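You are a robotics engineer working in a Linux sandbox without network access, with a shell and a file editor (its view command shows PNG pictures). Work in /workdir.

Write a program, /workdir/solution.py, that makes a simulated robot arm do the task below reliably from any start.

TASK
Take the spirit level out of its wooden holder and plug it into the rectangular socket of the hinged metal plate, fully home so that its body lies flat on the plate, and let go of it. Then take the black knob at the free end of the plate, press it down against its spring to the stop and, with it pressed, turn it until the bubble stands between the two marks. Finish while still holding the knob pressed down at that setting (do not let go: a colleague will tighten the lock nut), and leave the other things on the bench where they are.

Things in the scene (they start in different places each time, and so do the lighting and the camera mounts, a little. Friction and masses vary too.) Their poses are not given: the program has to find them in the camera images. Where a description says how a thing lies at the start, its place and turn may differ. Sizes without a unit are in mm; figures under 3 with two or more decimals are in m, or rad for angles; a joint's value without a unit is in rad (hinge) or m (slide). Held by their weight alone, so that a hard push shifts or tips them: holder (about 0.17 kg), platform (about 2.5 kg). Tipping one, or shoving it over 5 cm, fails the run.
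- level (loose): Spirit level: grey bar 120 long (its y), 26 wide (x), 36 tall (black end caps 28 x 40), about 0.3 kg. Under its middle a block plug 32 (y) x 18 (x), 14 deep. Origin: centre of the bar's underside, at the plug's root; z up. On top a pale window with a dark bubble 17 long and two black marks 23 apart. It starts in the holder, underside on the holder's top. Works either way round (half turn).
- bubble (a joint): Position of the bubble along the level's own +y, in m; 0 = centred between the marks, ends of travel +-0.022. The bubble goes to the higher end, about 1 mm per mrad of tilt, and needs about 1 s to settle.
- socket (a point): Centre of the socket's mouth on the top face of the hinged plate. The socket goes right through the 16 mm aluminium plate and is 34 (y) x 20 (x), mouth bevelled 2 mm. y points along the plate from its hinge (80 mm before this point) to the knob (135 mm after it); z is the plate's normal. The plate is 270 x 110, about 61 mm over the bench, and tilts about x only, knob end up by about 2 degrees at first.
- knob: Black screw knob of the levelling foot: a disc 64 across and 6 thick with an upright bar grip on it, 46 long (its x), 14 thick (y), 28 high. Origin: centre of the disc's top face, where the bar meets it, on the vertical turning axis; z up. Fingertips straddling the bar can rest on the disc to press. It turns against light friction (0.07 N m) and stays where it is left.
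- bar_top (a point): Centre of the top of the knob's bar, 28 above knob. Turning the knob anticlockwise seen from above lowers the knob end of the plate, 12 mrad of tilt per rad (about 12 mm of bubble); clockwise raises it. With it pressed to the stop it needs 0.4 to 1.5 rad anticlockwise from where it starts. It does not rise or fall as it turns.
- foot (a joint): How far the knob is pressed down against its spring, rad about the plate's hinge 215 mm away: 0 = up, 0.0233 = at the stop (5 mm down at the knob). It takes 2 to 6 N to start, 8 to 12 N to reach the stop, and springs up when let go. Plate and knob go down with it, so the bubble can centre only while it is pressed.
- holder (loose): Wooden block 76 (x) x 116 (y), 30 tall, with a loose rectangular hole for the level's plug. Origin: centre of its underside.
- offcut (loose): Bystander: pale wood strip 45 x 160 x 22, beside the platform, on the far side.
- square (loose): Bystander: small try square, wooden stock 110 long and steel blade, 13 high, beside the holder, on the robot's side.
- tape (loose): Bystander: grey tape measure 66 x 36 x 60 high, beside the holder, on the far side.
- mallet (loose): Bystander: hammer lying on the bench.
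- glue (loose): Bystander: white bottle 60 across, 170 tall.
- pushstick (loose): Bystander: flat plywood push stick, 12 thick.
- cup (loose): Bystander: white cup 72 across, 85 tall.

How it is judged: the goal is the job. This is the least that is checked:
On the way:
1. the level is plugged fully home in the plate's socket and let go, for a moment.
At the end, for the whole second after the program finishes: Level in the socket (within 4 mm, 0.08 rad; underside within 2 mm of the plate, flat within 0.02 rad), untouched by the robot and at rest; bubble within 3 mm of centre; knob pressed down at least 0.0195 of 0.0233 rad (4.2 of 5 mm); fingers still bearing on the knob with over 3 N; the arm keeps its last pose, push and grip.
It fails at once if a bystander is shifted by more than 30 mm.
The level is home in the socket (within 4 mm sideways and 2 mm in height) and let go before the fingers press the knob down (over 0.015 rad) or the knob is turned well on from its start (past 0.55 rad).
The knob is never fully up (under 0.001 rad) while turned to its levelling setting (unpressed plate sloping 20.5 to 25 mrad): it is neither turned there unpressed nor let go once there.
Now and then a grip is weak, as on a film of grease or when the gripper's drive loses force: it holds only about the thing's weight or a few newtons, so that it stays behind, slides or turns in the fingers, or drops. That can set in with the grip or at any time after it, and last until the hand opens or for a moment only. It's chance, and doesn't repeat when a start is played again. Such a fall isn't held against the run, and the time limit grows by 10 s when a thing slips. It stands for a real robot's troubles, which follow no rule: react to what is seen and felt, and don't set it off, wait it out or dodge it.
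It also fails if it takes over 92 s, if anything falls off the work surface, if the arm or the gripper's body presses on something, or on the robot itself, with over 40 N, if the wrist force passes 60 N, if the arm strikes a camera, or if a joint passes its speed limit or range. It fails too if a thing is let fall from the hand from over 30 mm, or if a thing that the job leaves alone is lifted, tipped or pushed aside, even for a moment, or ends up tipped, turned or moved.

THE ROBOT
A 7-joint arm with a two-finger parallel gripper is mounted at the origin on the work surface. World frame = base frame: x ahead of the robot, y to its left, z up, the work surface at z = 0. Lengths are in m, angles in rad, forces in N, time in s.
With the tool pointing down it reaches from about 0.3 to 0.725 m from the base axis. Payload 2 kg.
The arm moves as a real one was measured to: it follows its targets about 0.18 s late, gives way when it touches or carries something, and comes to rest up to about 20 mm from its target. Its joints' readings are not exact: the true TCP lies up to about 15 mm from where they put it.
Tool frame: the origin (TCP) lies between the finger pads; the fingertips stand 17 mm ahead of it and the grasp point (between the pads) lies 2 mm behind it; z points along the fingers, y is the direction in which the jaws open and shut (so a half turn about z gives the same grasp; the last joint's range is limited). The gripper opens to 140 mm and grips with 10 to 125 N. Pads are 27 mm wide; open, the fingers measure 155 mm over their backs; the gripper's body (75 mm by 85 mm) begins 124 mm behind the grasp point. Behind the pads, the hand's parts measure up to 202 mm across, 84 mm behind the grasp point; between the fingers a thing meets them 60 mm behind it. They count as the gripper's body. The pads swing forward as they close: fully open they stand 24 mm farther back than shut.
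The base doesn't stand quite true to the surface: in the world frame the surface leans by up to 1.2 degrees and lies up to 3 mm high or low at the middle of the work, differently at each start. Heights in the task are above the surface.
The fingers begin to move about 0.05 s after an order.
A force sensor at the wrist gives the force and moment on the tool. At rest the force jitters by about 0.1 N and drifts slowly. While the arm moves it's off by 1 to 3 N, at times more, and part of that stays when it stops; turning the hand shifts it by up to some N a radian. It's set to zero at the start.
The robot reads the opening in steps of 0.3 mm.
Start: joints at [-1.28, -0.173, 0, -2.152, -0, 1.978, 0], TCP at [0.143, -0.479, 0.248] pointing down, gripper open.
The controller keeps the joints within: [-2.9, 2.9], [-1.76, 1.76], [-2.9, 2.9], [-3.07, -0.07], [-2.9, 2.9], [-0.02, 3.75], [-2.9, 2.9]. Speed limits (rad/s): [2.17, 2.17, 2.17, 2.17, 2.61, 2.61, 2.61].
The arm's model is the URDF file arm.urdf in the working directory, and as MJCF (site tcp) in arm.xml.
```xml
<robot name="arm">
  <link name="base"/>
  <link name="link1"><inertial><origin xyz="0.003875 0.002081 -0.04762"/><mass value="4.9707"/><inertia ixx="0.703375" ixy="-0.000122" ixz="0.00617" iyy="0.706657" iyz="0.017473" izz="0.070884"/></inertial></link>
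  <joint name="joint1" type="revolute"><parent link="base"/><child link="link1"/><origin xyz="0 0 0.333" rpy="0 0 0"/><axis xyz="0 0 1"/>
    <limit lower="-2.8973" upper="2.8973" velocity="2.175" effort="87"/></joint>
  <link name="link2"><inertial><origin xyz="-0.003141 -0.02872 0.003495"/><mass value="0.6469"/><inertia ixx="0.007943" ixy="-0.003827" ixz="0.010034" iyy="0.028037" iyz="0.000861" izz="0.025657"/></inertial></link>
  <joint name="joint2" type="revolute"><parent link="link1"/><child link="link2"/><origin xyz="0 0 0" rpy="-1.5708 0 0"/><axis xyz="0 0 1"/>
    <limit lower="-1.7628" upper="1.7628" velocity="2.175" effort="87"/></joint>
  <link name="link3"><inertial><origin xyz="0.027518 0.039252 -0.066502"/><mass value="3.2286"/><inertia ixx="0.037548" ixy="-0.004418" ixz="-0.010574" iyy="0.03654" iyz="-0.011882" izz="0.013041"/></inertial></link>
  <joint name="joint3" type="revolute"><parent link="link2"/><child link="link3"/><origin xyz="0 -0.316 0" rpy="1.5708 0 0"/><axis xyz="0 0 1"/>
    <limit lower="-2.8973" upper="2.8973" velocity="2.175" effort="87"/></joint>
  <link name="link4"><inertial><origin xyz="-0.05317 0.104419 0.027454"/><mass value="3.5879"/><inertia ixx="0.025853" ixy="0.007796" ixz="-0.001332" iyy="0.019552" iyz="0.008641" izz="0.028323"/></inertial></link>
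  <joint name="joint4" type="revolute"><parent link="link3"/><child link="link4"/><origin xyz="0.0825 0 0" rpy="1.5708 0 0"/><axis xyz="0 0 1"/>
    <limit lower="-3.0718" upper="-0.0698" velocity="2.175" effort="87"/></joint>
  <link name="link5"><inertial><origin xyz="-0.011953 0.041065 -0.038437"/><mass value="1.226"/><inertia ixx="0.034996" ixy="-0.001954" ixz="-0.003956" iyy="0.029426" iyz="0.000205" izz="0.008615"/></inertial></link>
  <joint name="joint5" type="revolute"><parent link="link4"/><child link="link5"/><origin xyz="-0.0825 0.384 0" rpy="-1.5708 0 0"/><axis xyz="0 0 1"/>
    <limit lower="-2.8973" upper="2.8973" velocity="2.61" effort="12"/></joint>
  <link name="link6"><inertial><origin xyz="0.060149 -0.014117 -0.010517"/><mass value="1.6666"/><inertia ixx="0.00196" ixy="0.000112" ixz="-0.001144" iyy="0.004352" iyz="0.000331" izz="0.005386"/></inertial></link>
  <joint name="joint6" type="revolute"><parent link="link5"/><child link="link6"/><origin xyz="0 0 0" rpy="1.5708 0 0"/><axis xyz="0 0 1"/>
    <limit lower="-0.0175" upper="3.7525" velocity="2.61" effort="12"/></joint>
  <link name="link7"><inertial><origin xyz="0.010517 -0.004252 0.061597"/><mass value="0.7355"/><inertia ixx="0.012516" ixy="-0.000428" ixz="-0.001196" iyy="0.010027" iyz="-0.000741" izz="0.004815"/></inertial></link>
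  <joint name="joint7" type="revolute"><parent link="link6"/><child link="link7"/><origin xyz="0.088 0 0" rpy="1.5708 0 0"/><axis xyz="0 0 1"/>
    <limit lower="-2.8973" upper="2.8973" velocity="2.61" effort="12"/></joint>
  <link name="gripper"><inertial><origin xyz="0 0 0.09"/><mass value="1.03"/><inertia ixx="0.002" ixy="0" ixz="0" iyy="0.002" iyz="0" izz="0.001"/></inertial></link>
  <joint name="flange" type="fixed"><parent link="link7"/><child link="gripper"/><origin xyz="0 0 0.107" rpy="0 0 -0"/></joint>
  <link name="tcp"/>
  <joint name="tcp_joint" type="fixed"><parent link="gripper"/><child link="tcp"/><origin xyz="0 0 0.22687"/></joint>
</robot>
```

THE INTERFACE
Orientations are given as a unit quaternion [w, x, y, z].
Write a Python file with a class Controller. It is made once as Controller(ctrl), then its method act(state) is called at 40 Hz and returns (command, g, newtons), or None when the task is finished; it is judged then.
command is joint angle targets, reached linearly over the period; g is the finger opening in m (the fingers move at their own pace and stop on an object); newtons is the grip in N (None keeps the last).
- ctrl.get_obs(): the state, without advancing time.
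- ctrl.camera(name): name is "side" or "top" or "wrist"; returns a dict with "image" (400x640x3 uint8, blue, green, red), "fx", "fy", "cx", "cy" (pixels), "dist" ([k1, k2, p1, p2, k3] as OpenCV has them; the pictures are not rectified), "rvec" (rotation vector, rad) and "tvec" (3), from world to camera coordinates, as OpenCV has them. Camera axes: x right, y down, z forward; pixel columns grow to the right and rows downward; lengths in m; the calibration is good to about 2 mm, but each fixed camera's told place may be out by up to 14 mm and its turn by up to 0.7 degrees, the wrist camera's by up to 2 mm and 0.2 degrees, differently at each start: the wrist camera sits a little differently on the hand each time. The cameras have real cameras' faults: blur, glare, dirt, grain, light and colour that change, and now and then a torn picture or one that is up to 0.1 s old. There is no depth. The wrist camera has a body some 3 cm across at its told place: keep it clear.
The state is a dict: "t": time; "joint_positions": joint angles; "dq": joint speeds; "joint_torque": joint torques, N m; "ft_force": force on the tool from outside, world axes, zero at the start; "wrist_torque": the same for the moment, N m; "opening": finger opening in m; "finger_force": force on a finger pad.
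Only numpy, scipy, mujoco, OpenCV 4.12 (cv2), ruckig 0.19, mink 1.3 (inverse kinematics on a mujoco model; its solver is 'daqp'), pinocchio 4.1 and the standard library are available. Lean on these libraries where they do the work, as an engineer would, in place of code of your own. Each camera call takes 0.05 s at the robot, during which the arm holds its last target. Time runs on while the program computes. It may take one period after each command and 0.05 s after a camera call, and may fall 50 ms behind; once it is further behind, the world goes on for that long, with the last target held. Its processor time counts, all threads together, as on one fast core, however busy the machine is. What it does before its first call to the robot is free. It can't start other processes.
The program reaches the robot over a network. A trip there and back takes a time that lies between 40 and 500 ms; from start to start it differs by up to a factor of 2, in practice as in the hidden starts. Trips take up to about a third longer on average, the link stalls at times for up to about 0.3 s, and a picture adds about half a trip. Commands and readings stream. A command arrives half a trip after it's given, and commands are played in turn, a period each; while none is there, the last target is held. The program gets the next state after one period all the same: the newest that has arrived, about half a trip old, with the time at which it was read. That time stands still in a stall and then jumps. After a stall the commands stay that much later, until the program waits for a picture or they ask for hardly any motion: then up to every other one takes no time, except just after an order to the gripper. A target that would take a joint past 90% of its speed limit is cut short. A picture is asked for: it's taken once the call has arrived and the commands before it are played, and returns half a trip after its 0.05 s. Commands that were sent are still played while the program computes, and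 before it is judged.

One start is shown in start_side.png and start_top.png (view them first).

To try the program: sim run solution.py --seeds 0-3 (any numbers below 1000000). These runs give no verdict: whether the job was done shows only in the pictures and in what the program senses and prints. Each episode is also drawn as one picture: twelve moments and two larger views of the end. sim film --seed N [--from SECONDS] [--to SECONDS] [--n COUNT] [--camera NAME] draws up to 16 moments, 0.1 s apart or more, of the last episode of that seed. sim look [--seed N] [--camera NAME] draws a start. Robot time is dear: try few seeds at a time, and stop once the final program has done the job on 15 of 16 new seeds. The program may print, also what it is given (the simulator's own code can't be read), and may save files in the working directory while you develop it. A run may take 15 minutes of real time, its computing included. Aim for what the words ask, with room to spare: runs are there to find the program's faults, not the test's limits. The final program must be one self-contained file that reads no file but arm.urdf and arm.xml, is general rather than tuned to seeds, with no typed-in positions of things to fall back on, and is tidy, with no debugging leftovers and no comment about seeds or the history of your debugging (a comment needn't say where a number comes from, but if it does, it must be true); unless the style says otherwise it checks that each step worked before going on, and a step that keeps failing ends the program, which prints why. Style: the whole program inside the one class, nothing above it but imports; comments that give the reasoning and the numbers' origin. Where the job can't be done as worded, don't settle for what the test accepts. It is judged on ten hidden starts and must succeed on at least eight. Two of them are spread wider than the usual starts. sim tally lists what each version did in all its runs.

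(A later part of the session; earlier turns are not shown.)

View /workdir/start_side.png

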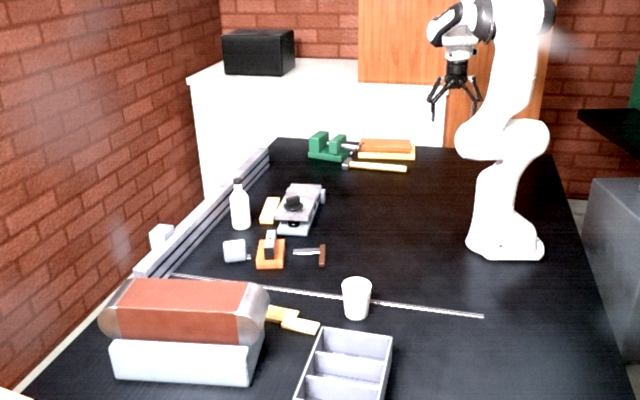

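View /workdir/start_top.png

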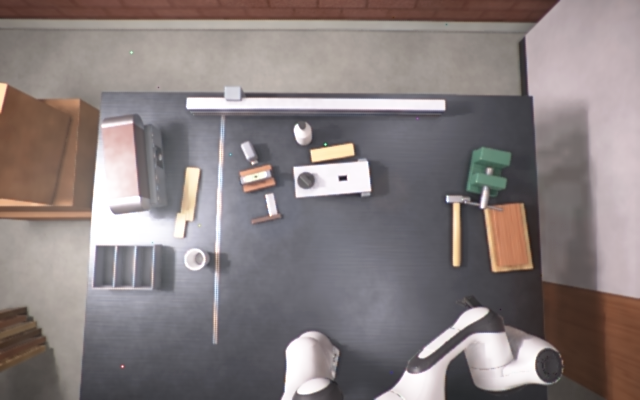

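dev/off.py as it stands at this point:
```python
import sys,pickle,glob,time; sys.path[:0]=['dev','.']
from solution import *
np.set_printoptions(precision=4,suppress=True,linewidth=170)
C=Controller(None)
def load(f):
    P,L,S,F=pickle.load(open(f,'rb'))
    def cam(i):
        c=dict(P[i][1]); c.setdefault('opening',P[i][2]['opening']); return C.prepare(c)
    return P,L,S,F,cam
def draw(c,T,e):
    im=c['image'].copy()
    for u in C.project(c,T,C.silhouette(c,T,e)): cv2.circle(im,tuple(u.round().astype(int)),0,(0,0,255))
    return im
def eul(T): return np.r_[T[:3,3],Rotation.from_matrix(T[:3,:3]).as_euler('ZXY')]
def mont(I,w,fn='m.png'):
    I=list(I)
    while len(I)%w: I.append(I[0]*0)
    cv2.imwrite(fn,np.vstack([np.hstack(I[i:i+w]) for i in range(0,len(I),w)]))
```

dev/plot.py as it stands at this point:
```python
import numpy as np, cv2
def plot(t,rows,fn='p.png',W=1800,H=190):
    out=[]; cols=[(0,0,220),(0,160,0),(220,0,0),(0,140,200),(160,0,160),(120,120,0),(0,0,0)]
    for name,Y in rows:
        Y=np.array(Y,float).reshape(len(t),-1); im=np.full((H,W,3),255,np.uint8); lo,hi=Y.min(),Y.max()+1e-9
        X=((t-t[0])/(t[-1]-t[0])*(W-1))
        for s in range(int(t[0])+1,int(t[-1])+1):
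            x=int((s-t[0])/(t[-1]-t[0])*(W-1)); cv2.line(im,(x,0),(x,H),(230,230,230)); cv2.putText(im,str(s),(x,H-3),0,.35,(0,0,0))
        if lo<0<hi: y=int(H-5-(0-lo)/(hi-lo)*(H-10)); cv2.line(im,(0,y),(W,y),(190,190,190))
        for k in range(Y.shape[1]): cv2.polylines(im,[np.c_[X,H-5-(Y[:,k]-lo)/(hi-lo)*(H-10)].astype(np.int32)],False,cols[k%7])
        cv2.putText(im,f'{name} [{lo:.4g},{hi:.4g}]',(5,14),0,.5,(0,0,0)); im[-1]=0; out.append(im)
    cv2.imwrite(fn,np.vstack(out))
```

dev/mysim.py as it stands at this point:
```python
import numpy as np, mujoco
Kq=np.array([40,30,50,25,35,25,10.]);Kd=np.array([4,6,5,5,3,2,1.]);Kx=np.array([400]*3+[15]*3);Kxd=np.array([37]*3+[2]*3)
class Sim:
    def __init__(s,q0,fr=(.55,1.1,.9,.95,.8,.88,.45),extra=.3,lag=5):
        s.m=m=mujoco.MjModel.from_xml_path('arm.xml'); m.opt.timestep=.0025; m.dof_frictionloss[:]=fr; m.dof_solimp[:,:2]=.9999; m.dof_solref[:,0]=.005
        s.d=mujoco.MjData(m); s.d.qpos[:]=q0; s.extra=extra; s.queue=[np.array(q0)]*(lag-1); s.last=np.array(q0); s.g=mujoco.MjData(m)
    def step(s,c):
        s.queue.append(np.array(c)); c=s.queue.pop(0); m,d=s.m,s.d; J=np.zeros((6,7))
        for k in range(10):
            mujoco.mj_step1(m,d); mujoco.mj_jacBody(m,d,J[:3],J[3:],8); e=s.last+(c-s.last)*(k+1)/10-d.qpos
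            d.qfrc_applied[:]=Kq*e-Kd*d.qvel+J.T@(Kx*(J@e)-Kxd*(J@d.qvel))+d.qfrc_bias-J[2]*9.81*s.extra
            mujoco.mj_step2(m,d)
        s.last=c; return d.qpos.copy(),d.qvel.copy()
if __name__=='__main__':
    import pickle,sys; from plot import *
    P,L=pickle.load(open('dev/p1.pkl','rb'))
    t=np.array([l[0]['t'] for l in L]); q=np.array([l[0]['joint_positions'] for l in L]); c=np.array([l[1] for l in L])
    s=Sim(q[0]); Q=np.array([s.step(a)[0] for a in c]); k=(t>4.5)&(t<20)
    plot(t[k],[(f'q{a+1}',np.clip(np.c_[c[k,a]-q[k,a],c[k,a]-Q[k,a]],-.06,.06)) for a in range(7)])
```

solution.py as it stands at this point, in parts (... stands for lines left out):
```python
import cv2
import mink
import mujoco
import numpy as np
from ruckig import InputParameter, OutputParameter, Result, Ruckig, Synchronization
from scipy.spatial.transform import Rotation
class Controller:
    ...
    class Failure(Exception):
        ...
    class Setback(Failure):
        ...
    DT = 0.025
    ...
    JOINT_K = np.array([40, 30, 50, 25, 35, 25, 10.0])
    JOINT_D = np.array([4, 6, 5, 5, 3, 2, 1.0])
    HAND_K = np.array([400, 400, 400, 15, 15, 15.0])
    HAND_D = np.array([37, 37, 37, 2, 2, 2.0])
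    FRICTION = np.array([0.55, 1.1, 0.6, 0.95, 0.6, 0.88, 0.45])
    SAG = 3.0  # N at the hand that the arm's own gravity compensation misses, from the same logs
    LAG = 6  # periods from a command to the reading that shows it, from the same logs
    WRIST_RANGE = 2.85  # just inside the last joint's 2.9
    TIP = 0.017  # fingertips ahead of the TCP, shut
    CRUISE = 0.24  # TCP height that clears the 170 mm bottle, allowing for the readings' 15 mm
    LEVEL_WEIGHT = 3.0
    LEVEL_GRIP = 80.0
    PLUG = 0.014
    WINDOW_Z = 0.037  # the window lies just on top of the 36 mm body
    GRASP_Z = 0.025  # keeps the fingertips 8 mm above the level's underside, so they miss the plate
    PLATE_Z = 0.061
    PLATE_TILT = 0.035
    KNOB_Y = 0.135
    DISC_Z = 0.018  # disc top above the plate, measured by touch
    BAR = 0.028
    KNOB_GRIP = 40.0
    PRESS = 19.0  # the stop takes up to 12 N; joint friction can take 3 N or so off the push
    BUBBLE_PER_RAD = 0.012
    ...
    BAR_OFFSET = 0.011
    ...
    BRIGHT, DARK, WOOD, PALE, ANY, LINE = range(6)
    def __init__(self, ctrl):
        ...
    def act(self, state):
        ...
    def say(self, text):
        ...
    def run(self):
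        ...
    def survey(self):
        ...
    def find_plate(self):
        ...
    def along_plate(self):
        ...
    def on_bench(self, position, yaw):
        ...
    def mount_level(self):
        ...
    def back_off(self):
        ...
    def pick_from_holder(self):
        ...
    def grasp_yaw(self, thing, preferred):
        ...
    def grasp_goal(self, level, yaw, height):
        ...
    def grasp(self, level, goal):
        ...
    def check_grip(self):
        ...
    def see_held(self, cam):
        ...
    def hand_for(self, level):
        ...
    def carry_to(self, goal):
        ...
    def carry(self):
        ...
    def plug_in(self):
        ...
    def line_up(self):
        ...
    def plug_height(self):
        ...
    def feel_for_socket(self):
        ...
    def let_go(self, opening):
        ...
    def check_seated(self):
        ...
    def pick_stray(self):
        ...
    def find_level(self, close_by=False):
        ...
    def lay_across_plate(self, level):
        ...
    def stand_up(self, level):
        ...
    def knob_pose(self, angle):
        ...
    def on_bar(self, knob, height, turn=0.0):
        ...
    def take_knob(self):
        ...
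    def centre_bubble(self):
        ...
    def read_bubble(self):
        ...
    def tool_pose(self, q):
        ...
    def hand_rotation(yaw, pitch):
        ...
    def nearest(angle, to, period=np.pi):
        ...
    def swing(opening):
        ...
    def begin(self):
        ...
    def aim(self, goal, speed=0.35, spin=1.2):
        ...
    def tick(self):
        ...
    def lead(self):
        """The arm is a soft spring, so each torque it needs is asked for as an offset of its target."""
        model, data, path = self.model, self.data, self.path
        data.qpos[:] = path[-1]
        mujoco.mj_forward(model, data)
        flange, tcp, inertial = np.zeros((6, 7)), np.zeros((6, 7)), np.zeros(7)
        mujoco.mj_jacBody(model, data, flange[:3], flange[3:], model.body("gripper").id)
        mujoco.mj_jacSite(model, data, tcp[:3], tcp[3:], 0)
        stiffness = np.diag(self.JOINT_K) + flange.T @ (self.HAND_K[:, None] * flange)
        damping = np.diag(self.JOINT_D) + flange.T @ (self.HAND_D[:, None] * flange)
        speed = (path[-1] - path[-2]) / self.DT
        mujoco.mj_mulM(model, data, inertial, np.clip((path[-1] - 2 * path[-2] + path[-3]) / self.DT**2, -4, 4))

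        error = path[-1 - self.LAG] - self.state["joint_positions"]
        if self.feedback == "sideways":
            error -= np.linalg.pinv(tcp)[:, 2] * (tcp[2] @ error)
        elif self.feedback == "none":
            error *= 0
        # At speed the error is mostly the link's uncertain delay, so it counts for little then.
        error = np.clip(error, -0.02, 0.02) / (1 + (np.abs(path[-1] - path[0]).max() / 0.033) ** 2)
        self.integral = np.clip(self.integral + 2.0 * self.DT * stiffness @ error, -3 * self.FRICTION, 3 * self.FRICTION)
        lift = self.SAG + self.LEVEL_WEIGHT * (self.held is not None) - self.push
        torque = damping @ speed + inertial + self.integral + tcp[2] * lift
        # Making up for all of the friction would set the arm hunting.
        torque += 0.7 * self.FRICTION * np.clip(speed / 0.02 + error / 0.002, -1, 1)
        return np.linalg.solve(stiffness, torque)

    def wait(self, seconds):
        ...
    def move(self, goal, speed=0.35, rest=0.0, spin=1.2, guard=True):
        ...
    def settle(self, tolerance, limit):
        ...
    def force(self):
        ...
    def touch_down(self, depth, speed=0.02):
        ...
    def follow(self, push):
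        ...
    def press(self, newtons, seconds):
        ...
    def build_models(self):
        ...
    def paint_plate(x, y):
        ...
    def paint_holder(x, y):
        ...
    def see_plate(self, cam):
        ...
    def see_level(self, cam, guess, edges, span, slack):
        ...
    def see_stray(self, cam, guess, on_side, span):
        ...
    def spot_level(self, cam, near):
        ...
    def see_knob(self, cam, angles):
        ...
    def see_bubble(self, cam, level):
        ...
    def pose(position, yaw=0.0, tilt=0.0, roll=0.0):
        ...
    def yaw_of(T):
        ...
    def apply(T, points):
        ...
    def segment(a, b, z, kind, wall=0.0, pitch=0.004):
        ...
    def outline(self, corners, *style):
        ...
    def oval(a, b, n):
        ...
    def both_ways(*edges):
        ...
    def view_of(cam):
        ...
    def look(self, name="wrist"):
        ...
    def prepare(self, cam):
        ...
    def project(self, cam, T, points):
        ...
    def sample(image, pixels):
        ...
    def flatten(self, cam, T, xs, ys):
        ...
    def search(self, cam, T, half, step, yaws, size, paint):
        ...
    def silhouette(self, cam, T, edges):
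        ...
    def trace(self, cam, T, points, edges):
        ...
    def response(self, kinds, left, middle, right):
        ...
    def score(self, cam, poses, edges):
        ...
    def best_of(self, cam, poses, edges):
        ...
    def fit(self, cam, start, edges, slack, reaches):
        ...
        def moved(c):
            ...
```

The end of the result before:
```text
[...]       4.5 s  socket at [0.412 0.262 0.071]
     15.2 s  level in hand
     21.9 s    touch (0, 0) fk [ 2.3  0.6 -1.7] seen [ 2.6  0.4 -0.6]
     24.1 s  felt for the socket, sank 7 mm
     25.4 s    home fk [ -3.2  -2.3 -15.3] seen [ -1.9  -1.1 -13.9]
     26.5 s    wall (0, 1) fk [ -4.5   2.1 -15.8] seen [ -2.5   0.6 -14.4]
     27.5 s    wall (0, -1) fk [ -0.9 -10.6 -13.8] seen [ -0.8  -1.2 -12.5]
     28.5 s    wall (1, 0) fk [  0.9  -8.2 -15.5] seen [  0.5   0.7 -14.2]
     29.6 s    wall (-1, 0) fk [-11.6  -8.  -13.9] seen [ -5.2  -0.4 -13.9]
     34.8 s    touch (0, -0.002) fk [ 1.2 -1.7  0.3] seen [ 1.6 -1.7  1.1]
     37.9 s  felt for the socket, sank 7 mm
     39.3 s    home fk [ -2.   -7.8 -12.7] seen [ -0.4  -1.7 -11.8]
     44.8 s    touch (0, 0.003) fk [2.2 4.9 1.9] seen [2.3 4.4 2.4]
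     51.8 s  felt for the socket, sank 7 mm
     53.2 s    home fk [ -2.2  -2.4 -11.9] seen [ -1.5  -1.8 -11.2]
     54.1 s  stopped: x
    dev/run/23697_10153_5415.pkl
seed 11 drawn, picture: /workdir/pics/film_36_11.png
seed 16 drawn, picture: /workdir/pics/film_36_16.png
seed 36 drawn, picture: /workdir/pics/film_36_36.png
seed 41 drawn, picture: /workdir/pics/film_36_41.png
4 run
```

```bash
cd /workdir; python3 - <<'E'
import sys; sys.path.insert(0,'dev')
from off import *
from plot import plot
rows=[]
for n in ('10148','10153'):
    P,L,S,F,cam=load(glob.glob(f'dev/run/*{n}*')[0])
    for x in F:
        if len(x[4])==152: print(x[0],round(P[x[0]][2]['t'],1),round(x[3],2),eul(x[2]),P[x[0]][2]['ft_force'].round(1))
    ls=[l for l in L if 17<l[0]['t']<36][:680]; g=lambda k:np.array([l[0][k] for l in ls])
    p=np.array([C.tool_pose(q)[:3,3] for q in g('joint_positions')]); x=np.array([l[2][:3] for l in ls])
    rows+=[('err',np.clip((p-x)*1000,-8,8)),('z',np.clip(p[:,2],0,.135)),('F',g('ft_force'))]
plot(np.arange(len(rows[0][1]))/40+17,[(a,np.resize(b,rows[0][1].shape[:1]+b.shape[1:])) for a,b in rows])
E
sim tally | tail -5
```

View /workdir/p.png

```text
1 4.6 0.84 [ 0.4827  0.1299  0.0725 -0.0407  0.0389  0.0017] [-0.1  1.8 -0.1]
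6 18.3 0.99 [ 0.4801  0.1311  0.0721 -0.0373  0.0392  0.0015] [-0.3  1.4 -2.8]
7 20.0 1.0 [ 0.4798  0.1316  0.0718 -0.0378  0.0395  0.0014] [-0.4  1.7 -2.7]
8 21.6 0.98 [ 0.4796  0.1317  0.0712 -0.0359  0.0396  0.0013] [-0.1  2.   0.1]
9 25.0 0.98 [ 0.4779  0.1313  0.0711 -0.0429  0.0396  0.0015] [-1.4  0.9  5.4]
10 26.0 0.98 [ 0.4775  0.1351  0.0712 -0.0452  0.0395  0.0016] [ 0.3 -3.9  4.3]
11 27.0 0.98 [ 0.4775  0.1235  0.0708 -0.038   0.0396  0.0014] [-1.1  6.3  4.8]
12 28.0 0.98 [ 0.4802  0.1247  0.0709 -0.028   0.0395  0.001 ] [-4.9 -0.3  6.7]
13 29.0 0.4 [ 0.4808  0.1272  0.0716 -0.0606  0.0394  0.0023] [ 3.1 -0.1  3.1]
14 30.5 0.99 [ 0.4712  0.1266  0.0712 -0.0599  0.0395  0.0022] [-0.4  1.6 -2.6]
15 31.8 1.0 [ 0.4712  0.1268  0.071  -0.0619  0.0397  0.0022] [-0.   1.7 -2.8]
16 33.8 0.98 [ 0.4709  0.127   0.0707 -0.0608  0.0399  0.0021] [-0.3  1.8 -0.1]
17 39.9 0.98 [ 0.4682  0.1251  0.0705 -0.0667  0.0396  0.0023] [-0.5  1.1  4.2]
18 40.9 1.0 [ 0.4687  0.1247  0.0707 -0.0676  0.0398  0.0024] [-0.3  1.6 -2.8]
19 42.0 1.0 [ 0.4686  0.1246  0.0704 -0.0676  0.0399  0.0024] [-0.1  1.9 -2.7]
20 45.3 0.98 [ 0.4683  0.1251  0.0701 -0.0675  0.0399  0.0022] [-1.1  0.7  1.1]
21 46.0 0.98 [ 0.4681  0.1251  0.0701 -0.0676  0.04    0.0022] [0.1 1.8 3.8]
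1 4.6 1.0 [ 0.4124  0.2625  0.071  -0.2647  0.0475 -0.0144] [0.6 1.4 0. ]
6 18.7 0.97 [ 0.41    0.2618  0.0697 -0.2624  0.0478 -0.0146] [ 0.7  0.9 -2.6]
7 20.3 0.99 [ 0.4095  0.262   0.0685 -0.2614  0.0478 -0.0149] [ 0.6  0.9 -2.6]
8 22.1 1.0 [ 0.4093  0.2623  0.0674 -0.2621  0.048  -0.015 ] [ 0.7  1.3 -0. ]
9 25.6 0.98 [ 0.408   0.2613  0.0671 -0.2636  0.0481 -0.0149] [-0.6  0.7  8. ]
10 26.6 0.98 [ 0.408   0.264   0.0672 -0.2653  0.0481 -0.0148] [ 1.1 -4.8  7.7]
11 27.6 0.98 [ 0.407   0.253   0.0668 -0.251   0.048  -0.0155] [-0.1  5.4  6. ]
12 28.7 0.98 [ 0.4076  0.2534  0.0668 -0.252   0.0479 -0.0156] [-5.4 -3.  10.7]
13 29.7 0.66 [ 0.4014  0.2563  0.0681 -0.2716  0.0481 -0.0144] [ 3.9 -1.2  4.7]
14 31.2 0.96 [ 0.4005  0.2555  0.067  -0.2762  0.0483 -0.0143] [ 0.7  1.1 -2.9]
15 32.8 1.0 [ 0.4003  0.2557  0.0662 -0.275   0.0484 -0.0145] [ 0.6  1.1 -2.6]
16 35.0 0.95 [ 0.3999  0.2558  0.0654 -0.2744  0.0484 -0.0146] [ 0.8  1.3 -0.5]
17 39.4 0.94 [ 0.3971  0.2503  0.065  -0.2749  0.0484 -0.0146] [-1.9  2.4  6.4]
18 40.5 0.97 [ 0.3976  0.25    0.0652 -0.276   0.0484 -0.0145] [ 0.7  1.4 -2.8]
19 42.0 0.96 [ 0.3975  0.2501  0.0646 -0.2758  0.0485 -0.0146] [ 0.4  1.1 -2.5]
20 44.9 0.96 [ 0.3976  0.2506  0.0641 -0.2762  0.0484 -0.0147] [1.1 1.  0.4]
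21 53.3 0.97 [ 0.3968  0.2497  0.0639 -0.2741  0.0484 -0.0148] [-1.4  1.2  7.5]
version 7, dev/logged.py: 6 runs, on seeds 9,11,16,40-42; peak wrist force 24 N, highest fall 0 mm, largest shift of a thing to be left alone 1 mm
version 8, dev/l1.py: 1 runs, on seeds 43; peak wrist force 8 N, highest fall 0 mm, largest shift of a thing to be left alone 0 mm
version 9, dev/l2.py: 4 runs, on seeds 30,32,35-36; peak wrist force 31 N, highest fall 64 mm, largest shift of a thing to be left alone 7 mm
version 10, dev/l1.py: 4 runs, on seeds 11,16,36,41; peak wrist force 13 N, highest fall 0 mm, largest shift of a thing to be left alone 1 mm
The program as it stands hasn't run.
```

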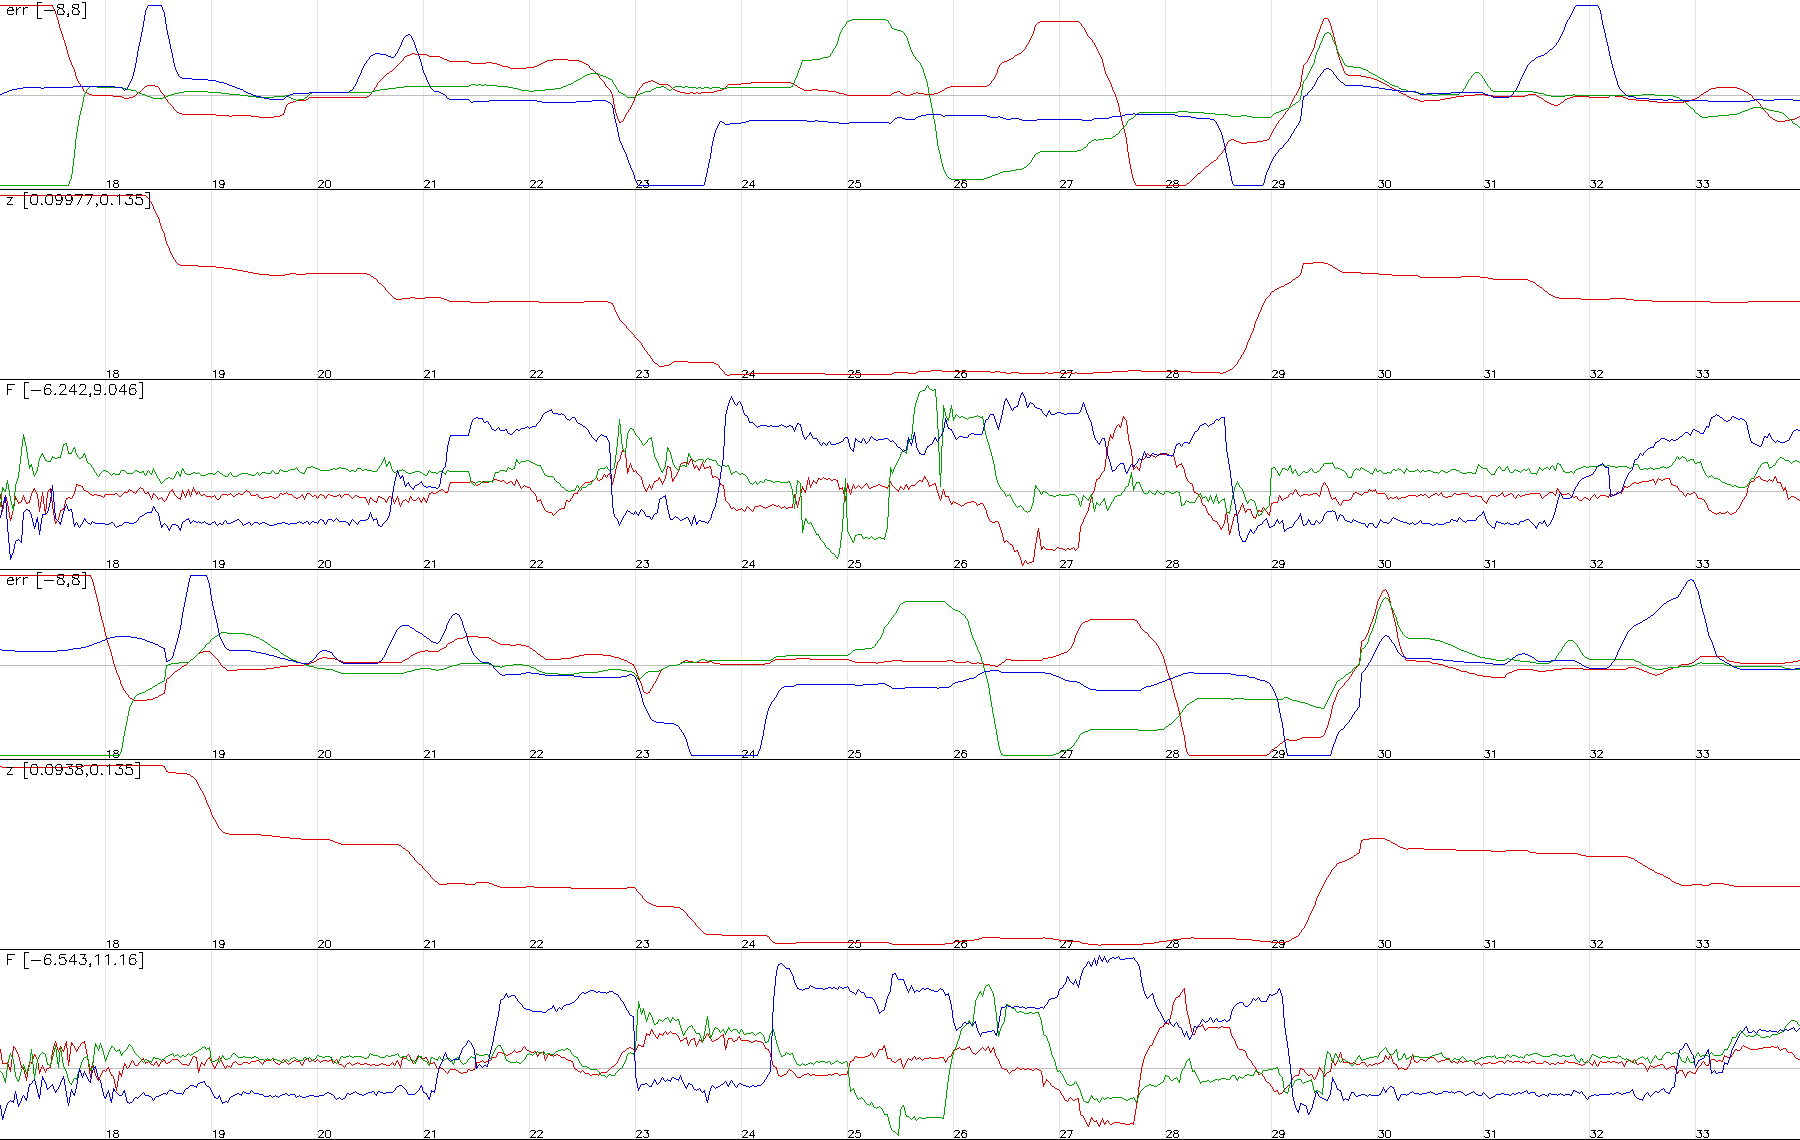

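```bash
cd /workdir; rm dev/run/*; cat > dev/ctl2.py <<'E'
import sys; sys.path[:0]=['dev','.']
from mysim import *; from solution import *
from multiprocessing import Pool
src=open('solution.py').read()
def trial(a):
    name,seed=a; V=VAR[name]; s=src
    for x,y in V.get('rep',[]): assert x in s,x; s=s.replace(x,y)
    ns={}; exec(s,ns); C=ns['Controller'](None); rng=np.random.default_rng(seed)
    p=np.array([rng.uniform(.4,.68),rng.uniform(-.3,.25),.15]); yaw=1.57+rng.uniform(-.3,.3); out={}
    def job():
        C.begin(); yield from C.move([*(p+[rng.uniform(-.1,.1),rng.choice([-.2,.2]),0]),yaw],rest=.5); yield from C.move([*p,yaw,-.04]); yield from C.move([*(p-[0,0,.012]),yaw,-.04],.2,rest=.3)
        g=np.r_[p-[0,0,.027]+[*rng.normal(0,.002,2),0],yaw,-.04]; g[2]+=V.get('h',.007)-.007
        for i in range(2):
            g[:2]+=rng.normal(0,.0003,2); yield from C.move(g,.06); yield from C.settle(.0008,1.)
        out['e0']=np.linalg.norm(C.tool[:2,3]-g[:2])
        C.feedback='sideways'; C.aim(g-[0,0,.045,0,0],V.get('v',.02)); E=[]
        while C.tool[2,3]>g[2]-V.get('h',.007)-.003 and not C.arrived:
            if C.tool[2,3]<g[2]-V.get('h',.007)+.001: E.append(np.linalg.norm(C.tool[:2,3]-g[:2]))
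            yield C.tick()
        out['e']=np.mean(E) if E else .01
    C.job=job(); q=np.array([0,.1,0,-2.2,0,2.3,-1.5]); S=Sim(q,np.array([.55,1.1,.6,.95,.7,.88,.45])*rng.uniform(.85,1.25,7),rng.uniform(.1,.5),rng.integers(5,8))
    while (r:=C.act(dict(t=0,joint_positions=q,ft_force=np.zeros(3),opening=.03))) is not None: q,_=S.step(r[0])
    return out['e0']*1000,out['e']*1000
cart=("        # At speed the error","        error[[0,1,3]]+=np.linalg.solve(tcp[:3][:,[0,1,3]],tcp[:3,4:]@error[4:])\n        # At speed the error")
leak=lambda k:("np.clip(self.integral + 2.0","np.clip(self.integral*(1-self.DT*%g) + 2.0"%k)
gain=("error / 0.002","error / 0.001"); ff=("0.7 * self.FRICTION * np.clip(speed / 0.02 + error / 0.002, -1, 1)","self.FRICTION * np.clip(np.clip(speed / 0.005,-1,1) + np.clip(error / 0.003,-.7,.7), -1.5, 1.5)")
dith=("        return np.linalg.solve(stiffness, torque)","        self.n=getattr(self,'n',0)+1; torque+=self.FRICTION*[1,1,0,1,1,-1,1]*[1,1,-1,-1][self.n%4]*.7\n        return np.linalg.solve(stiffness, torque)")
VAR=dict(base={},slow=dict(v=.01),low=dict(h=.004),cart=dict(rep=[cart]),leak=dict(rep=[leak(1)]),ff=dict(rep=[ff]),ffleak=dict(rep=[ff,leak(1)]),ffleakslow=dict(rep=[ff,leak(1)],v=.01),ffslow=dict(rep=[ff],v=.01),all=dict(rep=[ff,leak(1),cart],v=.01),dith=dict(rep=[dith]),dithslow=dict(rep=[dith],v=.01),cartslow=dict(rep=[cart],v=.01))
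if __name__=='__main__':
  with Pool(4) as P:
    for n in VAR:
        R=np.array(P.map(trial,[(n,i) for i in range(24)])); print(n,R.mean(0).round(2),np.percentile(R,90,axis=0).round(2))
E
OMP_NUM_THREADS=1 python3 dev/ctl2.py
```

```text
base [0.53 0.9 ] [0.98 1.53]
slow [0.53 0.7 ] [0.98 1.02]
low [0.53 1.06] [0.87 1.71]
cart [0.46 0.89] [0.7  2.08]
leak [0.71 0.82] [1.08 1.33]
ff [0.68 1.14] [1.19 2.04]
ffleak [0.72 1.25] [1.21 1.87]
ffleakslow [0.72 0.95] [1.21 1.29]
ffslow [0.68 1.  ] [1.19 1.6 ]
all [0.71 1.54] [1.4  2.41]
dith [0.41 0.44] [0.66 0.71]
dithslow [0.41 0.3 ] [0.66 0.43]
cartslow [0.46 0.83] [0.7 1.5]
```

```bash
cd /workdir; sim film --seed 35 --from 37 --to 41 --n 8 --camera wrist; python3 - <<'E'
import sys; sys.path.insert(0,'dev')
from off import *
P,L,S,F,cam=load(glob.glob('dev/rec/*3152*')[0])
for l in L:
    if 37<l[0]['t']<40.4 and round(l[0]['t']*40)%4==0: print(round(l[0]['t'],2),l[2],C.tool_pose(l[0]['joint_positions'])[:3,3],l[0]['joint_positions'].round(2),round(l[0]['opening'],3),round(l[0]['finger_force']),l[0]['ft_force'].round(1))
E
```

```text
picture: /workdir/pics/part_1_35.png
37.11 [ 0.5889 -0.3424  0.1469  1.5493 -0.4519] [ 0.5704 -0.3285  0.1454] [-0.69  0.59  0.   -1.38  0.35  1.75 -2.15] 0.14 0 [ 1.5 -2.1  1.2]
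37.21 [ 0.5934 -0.3423  0.1433  1.6505 -0.4985] [ 0.5607 -0.3171  0.1223] [-0.69  0.71  0.   -1.26  0.35  1.63 -2.25] 0.14 0 [2.9 1.2 0.6]
37.31 [ 0.598  -0.3423  0.1397  1.7267 -0.5421] [ 0.5503 -0.3033  0.0926] [-0.69  0.83  0.   -1.14  0.36  1.52 -2.31] 0.14 1 [3.8 2.2 3.1]
37.41 [ 0.6025 -0.3423  0.1362  1.7779 -0.574 ] [ 0.5448 -0.2914  0.0702] [-0.7   0.95  0.   -1.01  0.38  1.42 -2.35] 0.14 18 [-6.9 -1.2 28.8]
37.5 [ 0.6068 -0.3423  0.1327  1.8042 -0.591 ] [ 0.544  -0.2917  0.0765] [-0.71  1.03  0.   -0.88  0.39  1.32 -2.37] 0.14 3 [-1.7 -1.5  8.8]
37.61 [ 0.6085 -0.3423  0.1311  1.8106 -0.5953] [ 0.54   -0.2914  0.0803] [-0.71  1.1   0.01 -0.74  0.39  1.23 -2.39] 0.14 0 [-3.3  2.3 -5.9]
37.71 [ 0.6085 -0.3422  0.131   1.8108 -0.5954] [ 0.5573 -0.302   0.0936] [-0.7   1.14 -0.   -0.61  0.39  1.21 -2.41] 0.14 0 [ 2.  -1.8 -2.7]
37.81 [ 0.6085 -0.3422  0.1309  1.8108 -0.5954] [ 0.57   -0.3097  0.1155] [-0.69  1.13 -0.02 -0.57  0.39  1.21 -2.42] 0.14 0 [ 2.5 -2.3  0. ]
37.91 [ 0.6085 -0.3422  0.1288  1.8108 -0.5954] [ 0.5728 -0.3115  0.1315] [-0.67  1.1  -0.05 -0.58  0.4   1.2  -2.42] 0.14 0 [ 0.7 -0.1  1.2]
38.01 [ 0.6085 -0.3422  0.1223  1.8108 -0.5954] [ 0.5689 -0.3121  0.1391] [-0.66  1.06 -0.06 -0.63  0.4   1.21 -2.44] 0.14 0 [1.4 0.4 0.7]
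38.11 [ 0.6085 -0.3422  0.1143  1.8108 -0.5954] [ 0.5638 -0.313   0.1399] [-0.66  1.01 -0.07 -0.7   0.4   1.24 -2.45] 0.14 0 [ 0.1 -0.8  0. ]
38.21 [ 0.6085 -0.3422  0.1063  1.8108 -0.5954] [ 0.556  -0.3116  0.1378] [-0.66  0.97 -0.08 -0.78  0.4   1.26 -2.47] 0.14 0 [ 1.9 -0.7 -0.3]
38.31 [ 0.6085 -0.3422  0.0983  1.8108 -0.5954] [ 0.5462 -0.3105  0.1352] [-0.65  0.93 -0.11 -0.87  0.42  1.29 -2.49] 0.14 0 [0.9 1.4 0.6]
38.41 [ 0.6085 -0.3422  0.0903  1.8108 -0.5954] [ 0.5349 -0.3099  0.1339] [-0.64  0.88 -0.13 -0.96  0.43  1.31 -2.51] 0.14 0 [ 0.4  2.  -0.1]
38.51 [ 0.6085 -0.3422  0.0823  1.8108 -0.5954] [ 0.5215 -0.3081  0.133 ] [-0.63  0.83 -0.16 -1.06  0.44  1.34 -2.53] 0.14 0 [ 1.6 -0.8 -0.3]
38.61 [ 0.6085 -0.3422  0.075   1.8108 -0.5954] [ 0.5071 -0.3039  0.132 ] [-0.62  0.79 -0.18 -1.14  0.45  1.36 -2.55] 0.14 0 [ 0.6 -1.5 -0.2]
38.71 [ 0.6085 -0.3422  0.0714  1.8108 -0.5954] [ 0.4961 -0.2973  0.1298] [-0.62  0.73 -0.19 -1.24  0.45  1.39 -2.58] 0.14 0 [-0.6 -1.3 -0.4]
38.81 [ 0.6085 -0.3422  0.071   1.8108 -0.5954] [ 0.4861 -0.2891  0.1302] [-0.61  0.7  -0.19 -1.31  0.46  1.41 -2.59] 0.14 0 [-0.3 -0.5 -1.5]
38.9 [ 0.6085 -0.3422  0.071   1.8108 -0.5954] [ 0.4795 -0.2833  0.1297] [-0.6   0.68 -0.21 -1.35  0.47  1.41 -2.61] 0.14 0 [-0.9 -2.8  1.1]
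39.01 [ 0.6085 -0.3422  0.071   1.8108 -0.5954] [ 0.4732 -0.2703  0.122 ] [-0.58  0.65 -0.21 -1.42  0.47  1.44 -2.64] 0.14 0 [-2.1  0.3 -1.5]
39.11 [ 0.6085 -0.3422  0.071   1.8108 -0.5954] [ 0.4704 -0.2588  0.1172] [-0.56  0.64 -0.22 -1.46  0.47  1.46 -2.65] 0.14 0 [ 0.3  1.  -2.1]
39.21 [ 0.6085 -0.3422  0.071   1.8108 -0.5954] [ 0.4668 -0.2535  0.1144] [-0.55  0.63 -0.23 -1.48  0.47  1.46 -2.66] 0.14 0 [-0.3 -4.3  3.1]
39.31 [ 0.6085 -0.3422  0.071   1.8108 -0.5954] [ 0.4602 -0.2432  0.1071] [-0.53  0.61 -0.23 -1.53  0.45  1.49 -2.7 ] 0.14 0 [-2.1  1.  -2.5]
39.41 [ 0.6085 -0.3422  0.071   1.8108 -0.5954] [ 0.4579 -0.2321  0.1041] [-0.51  0.6  -0.23 -1.56  0.45  1.5  -2.71] 0.14 0 [ 0.2  0.1 -0.9]
39.51 [ 0.6085 -0.3422  0.071   1.8108 -0.5954] [ 0.4546 -0.2279  0.1029] [-0.51  0.59 -0.23 -1.58  0.45  1.51 -2.71] 0.14 0 [ 1.  -4.1  1.4]
39.61 [ 0.6085 -0.3422  0.071   1.8108 -0.5954] [ 0.4456 -0.2194  0.0968] [-0.5   0.56 -0.22 -1.63  0.43  1.53 -2.75] 0.14 0 [-2.1  2.  -1.7]
39.71 [ 0.6085 -0.3422  0.071   1.8108 -0.5954] [ 0.4429 -0.2095  0.0948] [-0.49  0.55 -0.22 -1.66  0.43  1.55 -2.75] 0.14 0 [-0.3  2.1 -1.4]
39.81 [ 0.6085 -0.3422  0.071   1.8108 -0.5954] [ 0.4405 -0.2067  0.0954] [-0.48  0.54 -0.22 -1.68  0.43  1.55 -2.75] 0.122 0 [ 0.6  1.2 -1.6]
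39.91 [ 0.6085 -0.3422  0.071   1.8108 -0.5954] [ 0.4366 -0.2105  0.096 ] [-0.49  0.53 -0.23 -1.68  0.43  1.55 -2.75] 0.097 0 [-0.8  2.   0. ]
40.01 [ 0.6085 -0.3422  0.071   1.8108 -0.5954] [ 0.4334 -0.2158  0.0964] [-0.49  0.53 -0.24 -1.69  0.43  1.55 -2.75] 0.072 0 [-0.8 -0.2 -0.4]
40.1 [ 0.6085 -0.3422  0.071   1.8108 -0.5954] [ 0.4313 -0.2201  0.097 ] [-0.5   0.53 -0.24 -1.69  0.44  1.55 -2.75] 0.049 0 [-1.4  0.2  0.1]
40.21 [ 0.6085 -0.3422  0.071   1.8108 -0.5954] [ 0.4294 -0.2237  0.0977] [-0.51  0.53 -0.25 -1.69  0.45  1.55 -2.75] 0.022 0 [-1.6 -0.6 -1.9]
40.31 [ 0.6084 -0.3422  0.071   1.8108 -0.5954] [ 0.4285 -0.2259  0.0982] [-0.52  0.53 -0.25 -1.7   0.46  1.55 -2.75] 0.001 0 [-0.1 -0.2 -0.9]
```

```bash
cd /workdir; python3 - <<'E'
import sys; sys.path.insert(0,'dev')
from off import *
def ik(goal,q):
    C.config.update(q); C.reach.set_target(mink.SE3.from_rotation_and_translation(mink.SO3.from_matrix(C.hand_rotation(*goal[3:])),np.array(goal[:3])))
    for i in range(30): C.config.integrate_inplace(mink.solve_ik(C.config,[C.reach,C.elbow_up],1.,'daqp',1e-3),.6)
    return C.config.q.copy(),np.linalg.norm(C.reach.compute_error(C.config))
q0=np.array([0,.3,0,-2,0,2.3,-1.57])
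for r in (.35,.45,.55,.62,.66,.7,.73,.76,.78):
    print(r,'vert .24',*[np.round(x,2) for x in ik([r,0,.24,1.57,0],q0)],'| .06',np.round(ik([r,0,.06,1.57,0],q0)[0][3],2))
    for d in (0,.25):
      for p in (.75,-.75): print('     ',d,p,*[np.round(x,3) for x in ik([r,0,.15,1.57+d,p],q0)])
E
```

```text
0.35 vert .24 [-0.   -0.65 -0.   -2.59 -0.    1.94 -1.57] 0.0 | .06 -2.86
      0 0.75 [ 0.47  -0.202  0.069 -2.573 -0.644  1.862 -0.681] 0.0
      0 -0.75 [-0.47  -0.203 -0.069 -2.574  0.644  1.863 -2.46 ] 0.0
      0.25 0.75 [ 0.481 -0.354  0.099 -2.736 -0.743  1.98  -0.803] 0.0
      0.25 -0.75 [-0.44  -0.076 -0.038 -2.422  0.542  1.761 -2.566] 0.0
0.45 vert .24 [-0.   -0.32 -0.   -2.32 -0.    2.   -1.57] 0.0 | .06 -2.55
      0 0.75 [ 0.417  0.043  0.017 -2.295 -0.706  1.876 -0.754] 0.0
      0 -0.75 [-0.417  0.042 -0.017 -2.296  0.707  1.877 -2.387] 0.0
      0.25 0.75 [ 0.411 -0.093  0.036 -2.474 -0.836  2.026 -0.852] 0.0
      0.25 -0.75 [-0.399  0.168  0.004 -2.117  0.585  1.741 -2.482] 0.0
0.55 vert .24 [-0.   -0.02 -0.   -2.   -0.    1.98 -1.57] 0.0 | .06 -2.21
      0 0.75 [ 0.384  0.287 -0.02  -1.969 -0.718  1.851 -0.854] 0.0
      0 -0.75 [-0.384  0.286  0.02  -1.97   0.719  1.852 -2.287] 0.0
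      0.25 0.75 [ 0.375  0.151 -0.01  -2.176 -0.855  2.032 -0.94 ] 0.0
      0.25 -0.75 [-0.368  0.424  0.031 -1.749  0.595  1.678 -2.375] 0.0
0.62 vert .24 [-0.    0.2  -0.   -1.72 -0.    1.92 -1.57] 0.0 | .06 -1.94
      0 0.75 [ 0.363  0.471 -0.037 -1.697 -0.708  1.807 -0.941] 0.0
      0 -0.75 [-0.363  0.47   0.037 -1.698  0.709  1.808 -2.201] 0.0
      0.25 0.75 [ 0.356  0.324 -0.032 -1.937 -0.84   2.015 -1.021] 0.0
      0.25 -0.75 [-0.347  0.636  0.044 -1.418  0.592  1.596 -2.283] 0.0
0.66 vert .24 [-0.    0.33  0.   -1.53 -0.    1.86 -1.57] 0.0 | .06 -1.76
      0 0.75 [ 0.35   0.589 -0.044 -1.512 -0.698  1.768 -0.998] 0.0
      0 -0.75 [-0.35   0.588  0.044 -1.514  0.699  1.77  -2.143] 0.0
      0.25 0.75 [ 0.345  0.428 -0.041 -1.784 -0.823  1.996 -1.074] 0.0
      0.25 -0.75 [-0.335  0.788  0.051 -1.167  0.589  1.523 -2.215] 0.0
0.7 vert .24 [ 0.    0.48  0.   -1.3  -0.    1.79 -1.57] 0.0 | .06 -1.56
      0 0.75 [ 0.338  0.726 -0.05  -1.291 -0.685  1.713 -1.064] 0.0
      0 -0.75 [-0.338  0.725  0.05  -1.294  0.686  1.715 -2.077] 0.0
      0.25 0.75 [ 0.333  0.54  -0.048 -1.613 -0.802  1.968 -1.134] 0.0
      0.25 -0.75 [-0.322  1.028  0.059 -0.758  0.59   1.388 -2.111] 0.0
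0.73 vert .24 [ 0.    0.62  0.   -1.08 -0.    1.7  -1.57] 0.0 | .06 -1.39
      0 0.75 [ 0.328  0.854 -0.054 -1.078 -0.675  1.654 -1.126] 0.0
      0 -0.75 [-0.328  0.852  0.054 -1.082  0.675  1.656 -2.015] 0.0
      0.25 0.75 [ 0.324  0.632 -0.052 -1.467 -0.784  1.939 -1.183] 0.0
      0.25 -0.75 [-0.328  1.203  0.131 -0.456  0.544  1.324 -2.021] 0.034
0.76 vert .24 [ 0.    0.84  0.   -0.72 -0.    1.55 -1.57] 0.0 | .06 -1.18
      0 0.75 [ 0.318  1.052 -0.059 -0.74  -0.662  1.548 -1.219] 0.0
      0 -0.75 [-0.318  1.048  0.059 -0.747  0.663  1.551 -1.923] 0.0
      0.25 0.75 [ 0.314  0.737 -0.055 -1.299 -0.763  1.9   -1.238] 0.0
      0.25 -0.75 [-0.342  1.209  0.22  -0.458  0.471  1.388 -2.001] 0.083
0.78 vert .24 [-0.    0.98  0.   -0.47 -0.    1.47 -1.57] 0.02 | .06 -0.99
      0 0.75 [ 0.318  1.218 -0.1   -0.453 -0.629  1.476 -1.301] 0.019
      0 -0.75 [-0.318  1.218  0.099 -0.453  0.63   1.477 -1.839] 0.019
      0.25 0.75 [ 0.308  0.817 -0.056 -1.165 -0.748  1.866 -1.281] 0.0
      0.25 -0.75 [-0.339  1.257  0.268 -0.381  0.426  1.393 -1.975] 0.111
```

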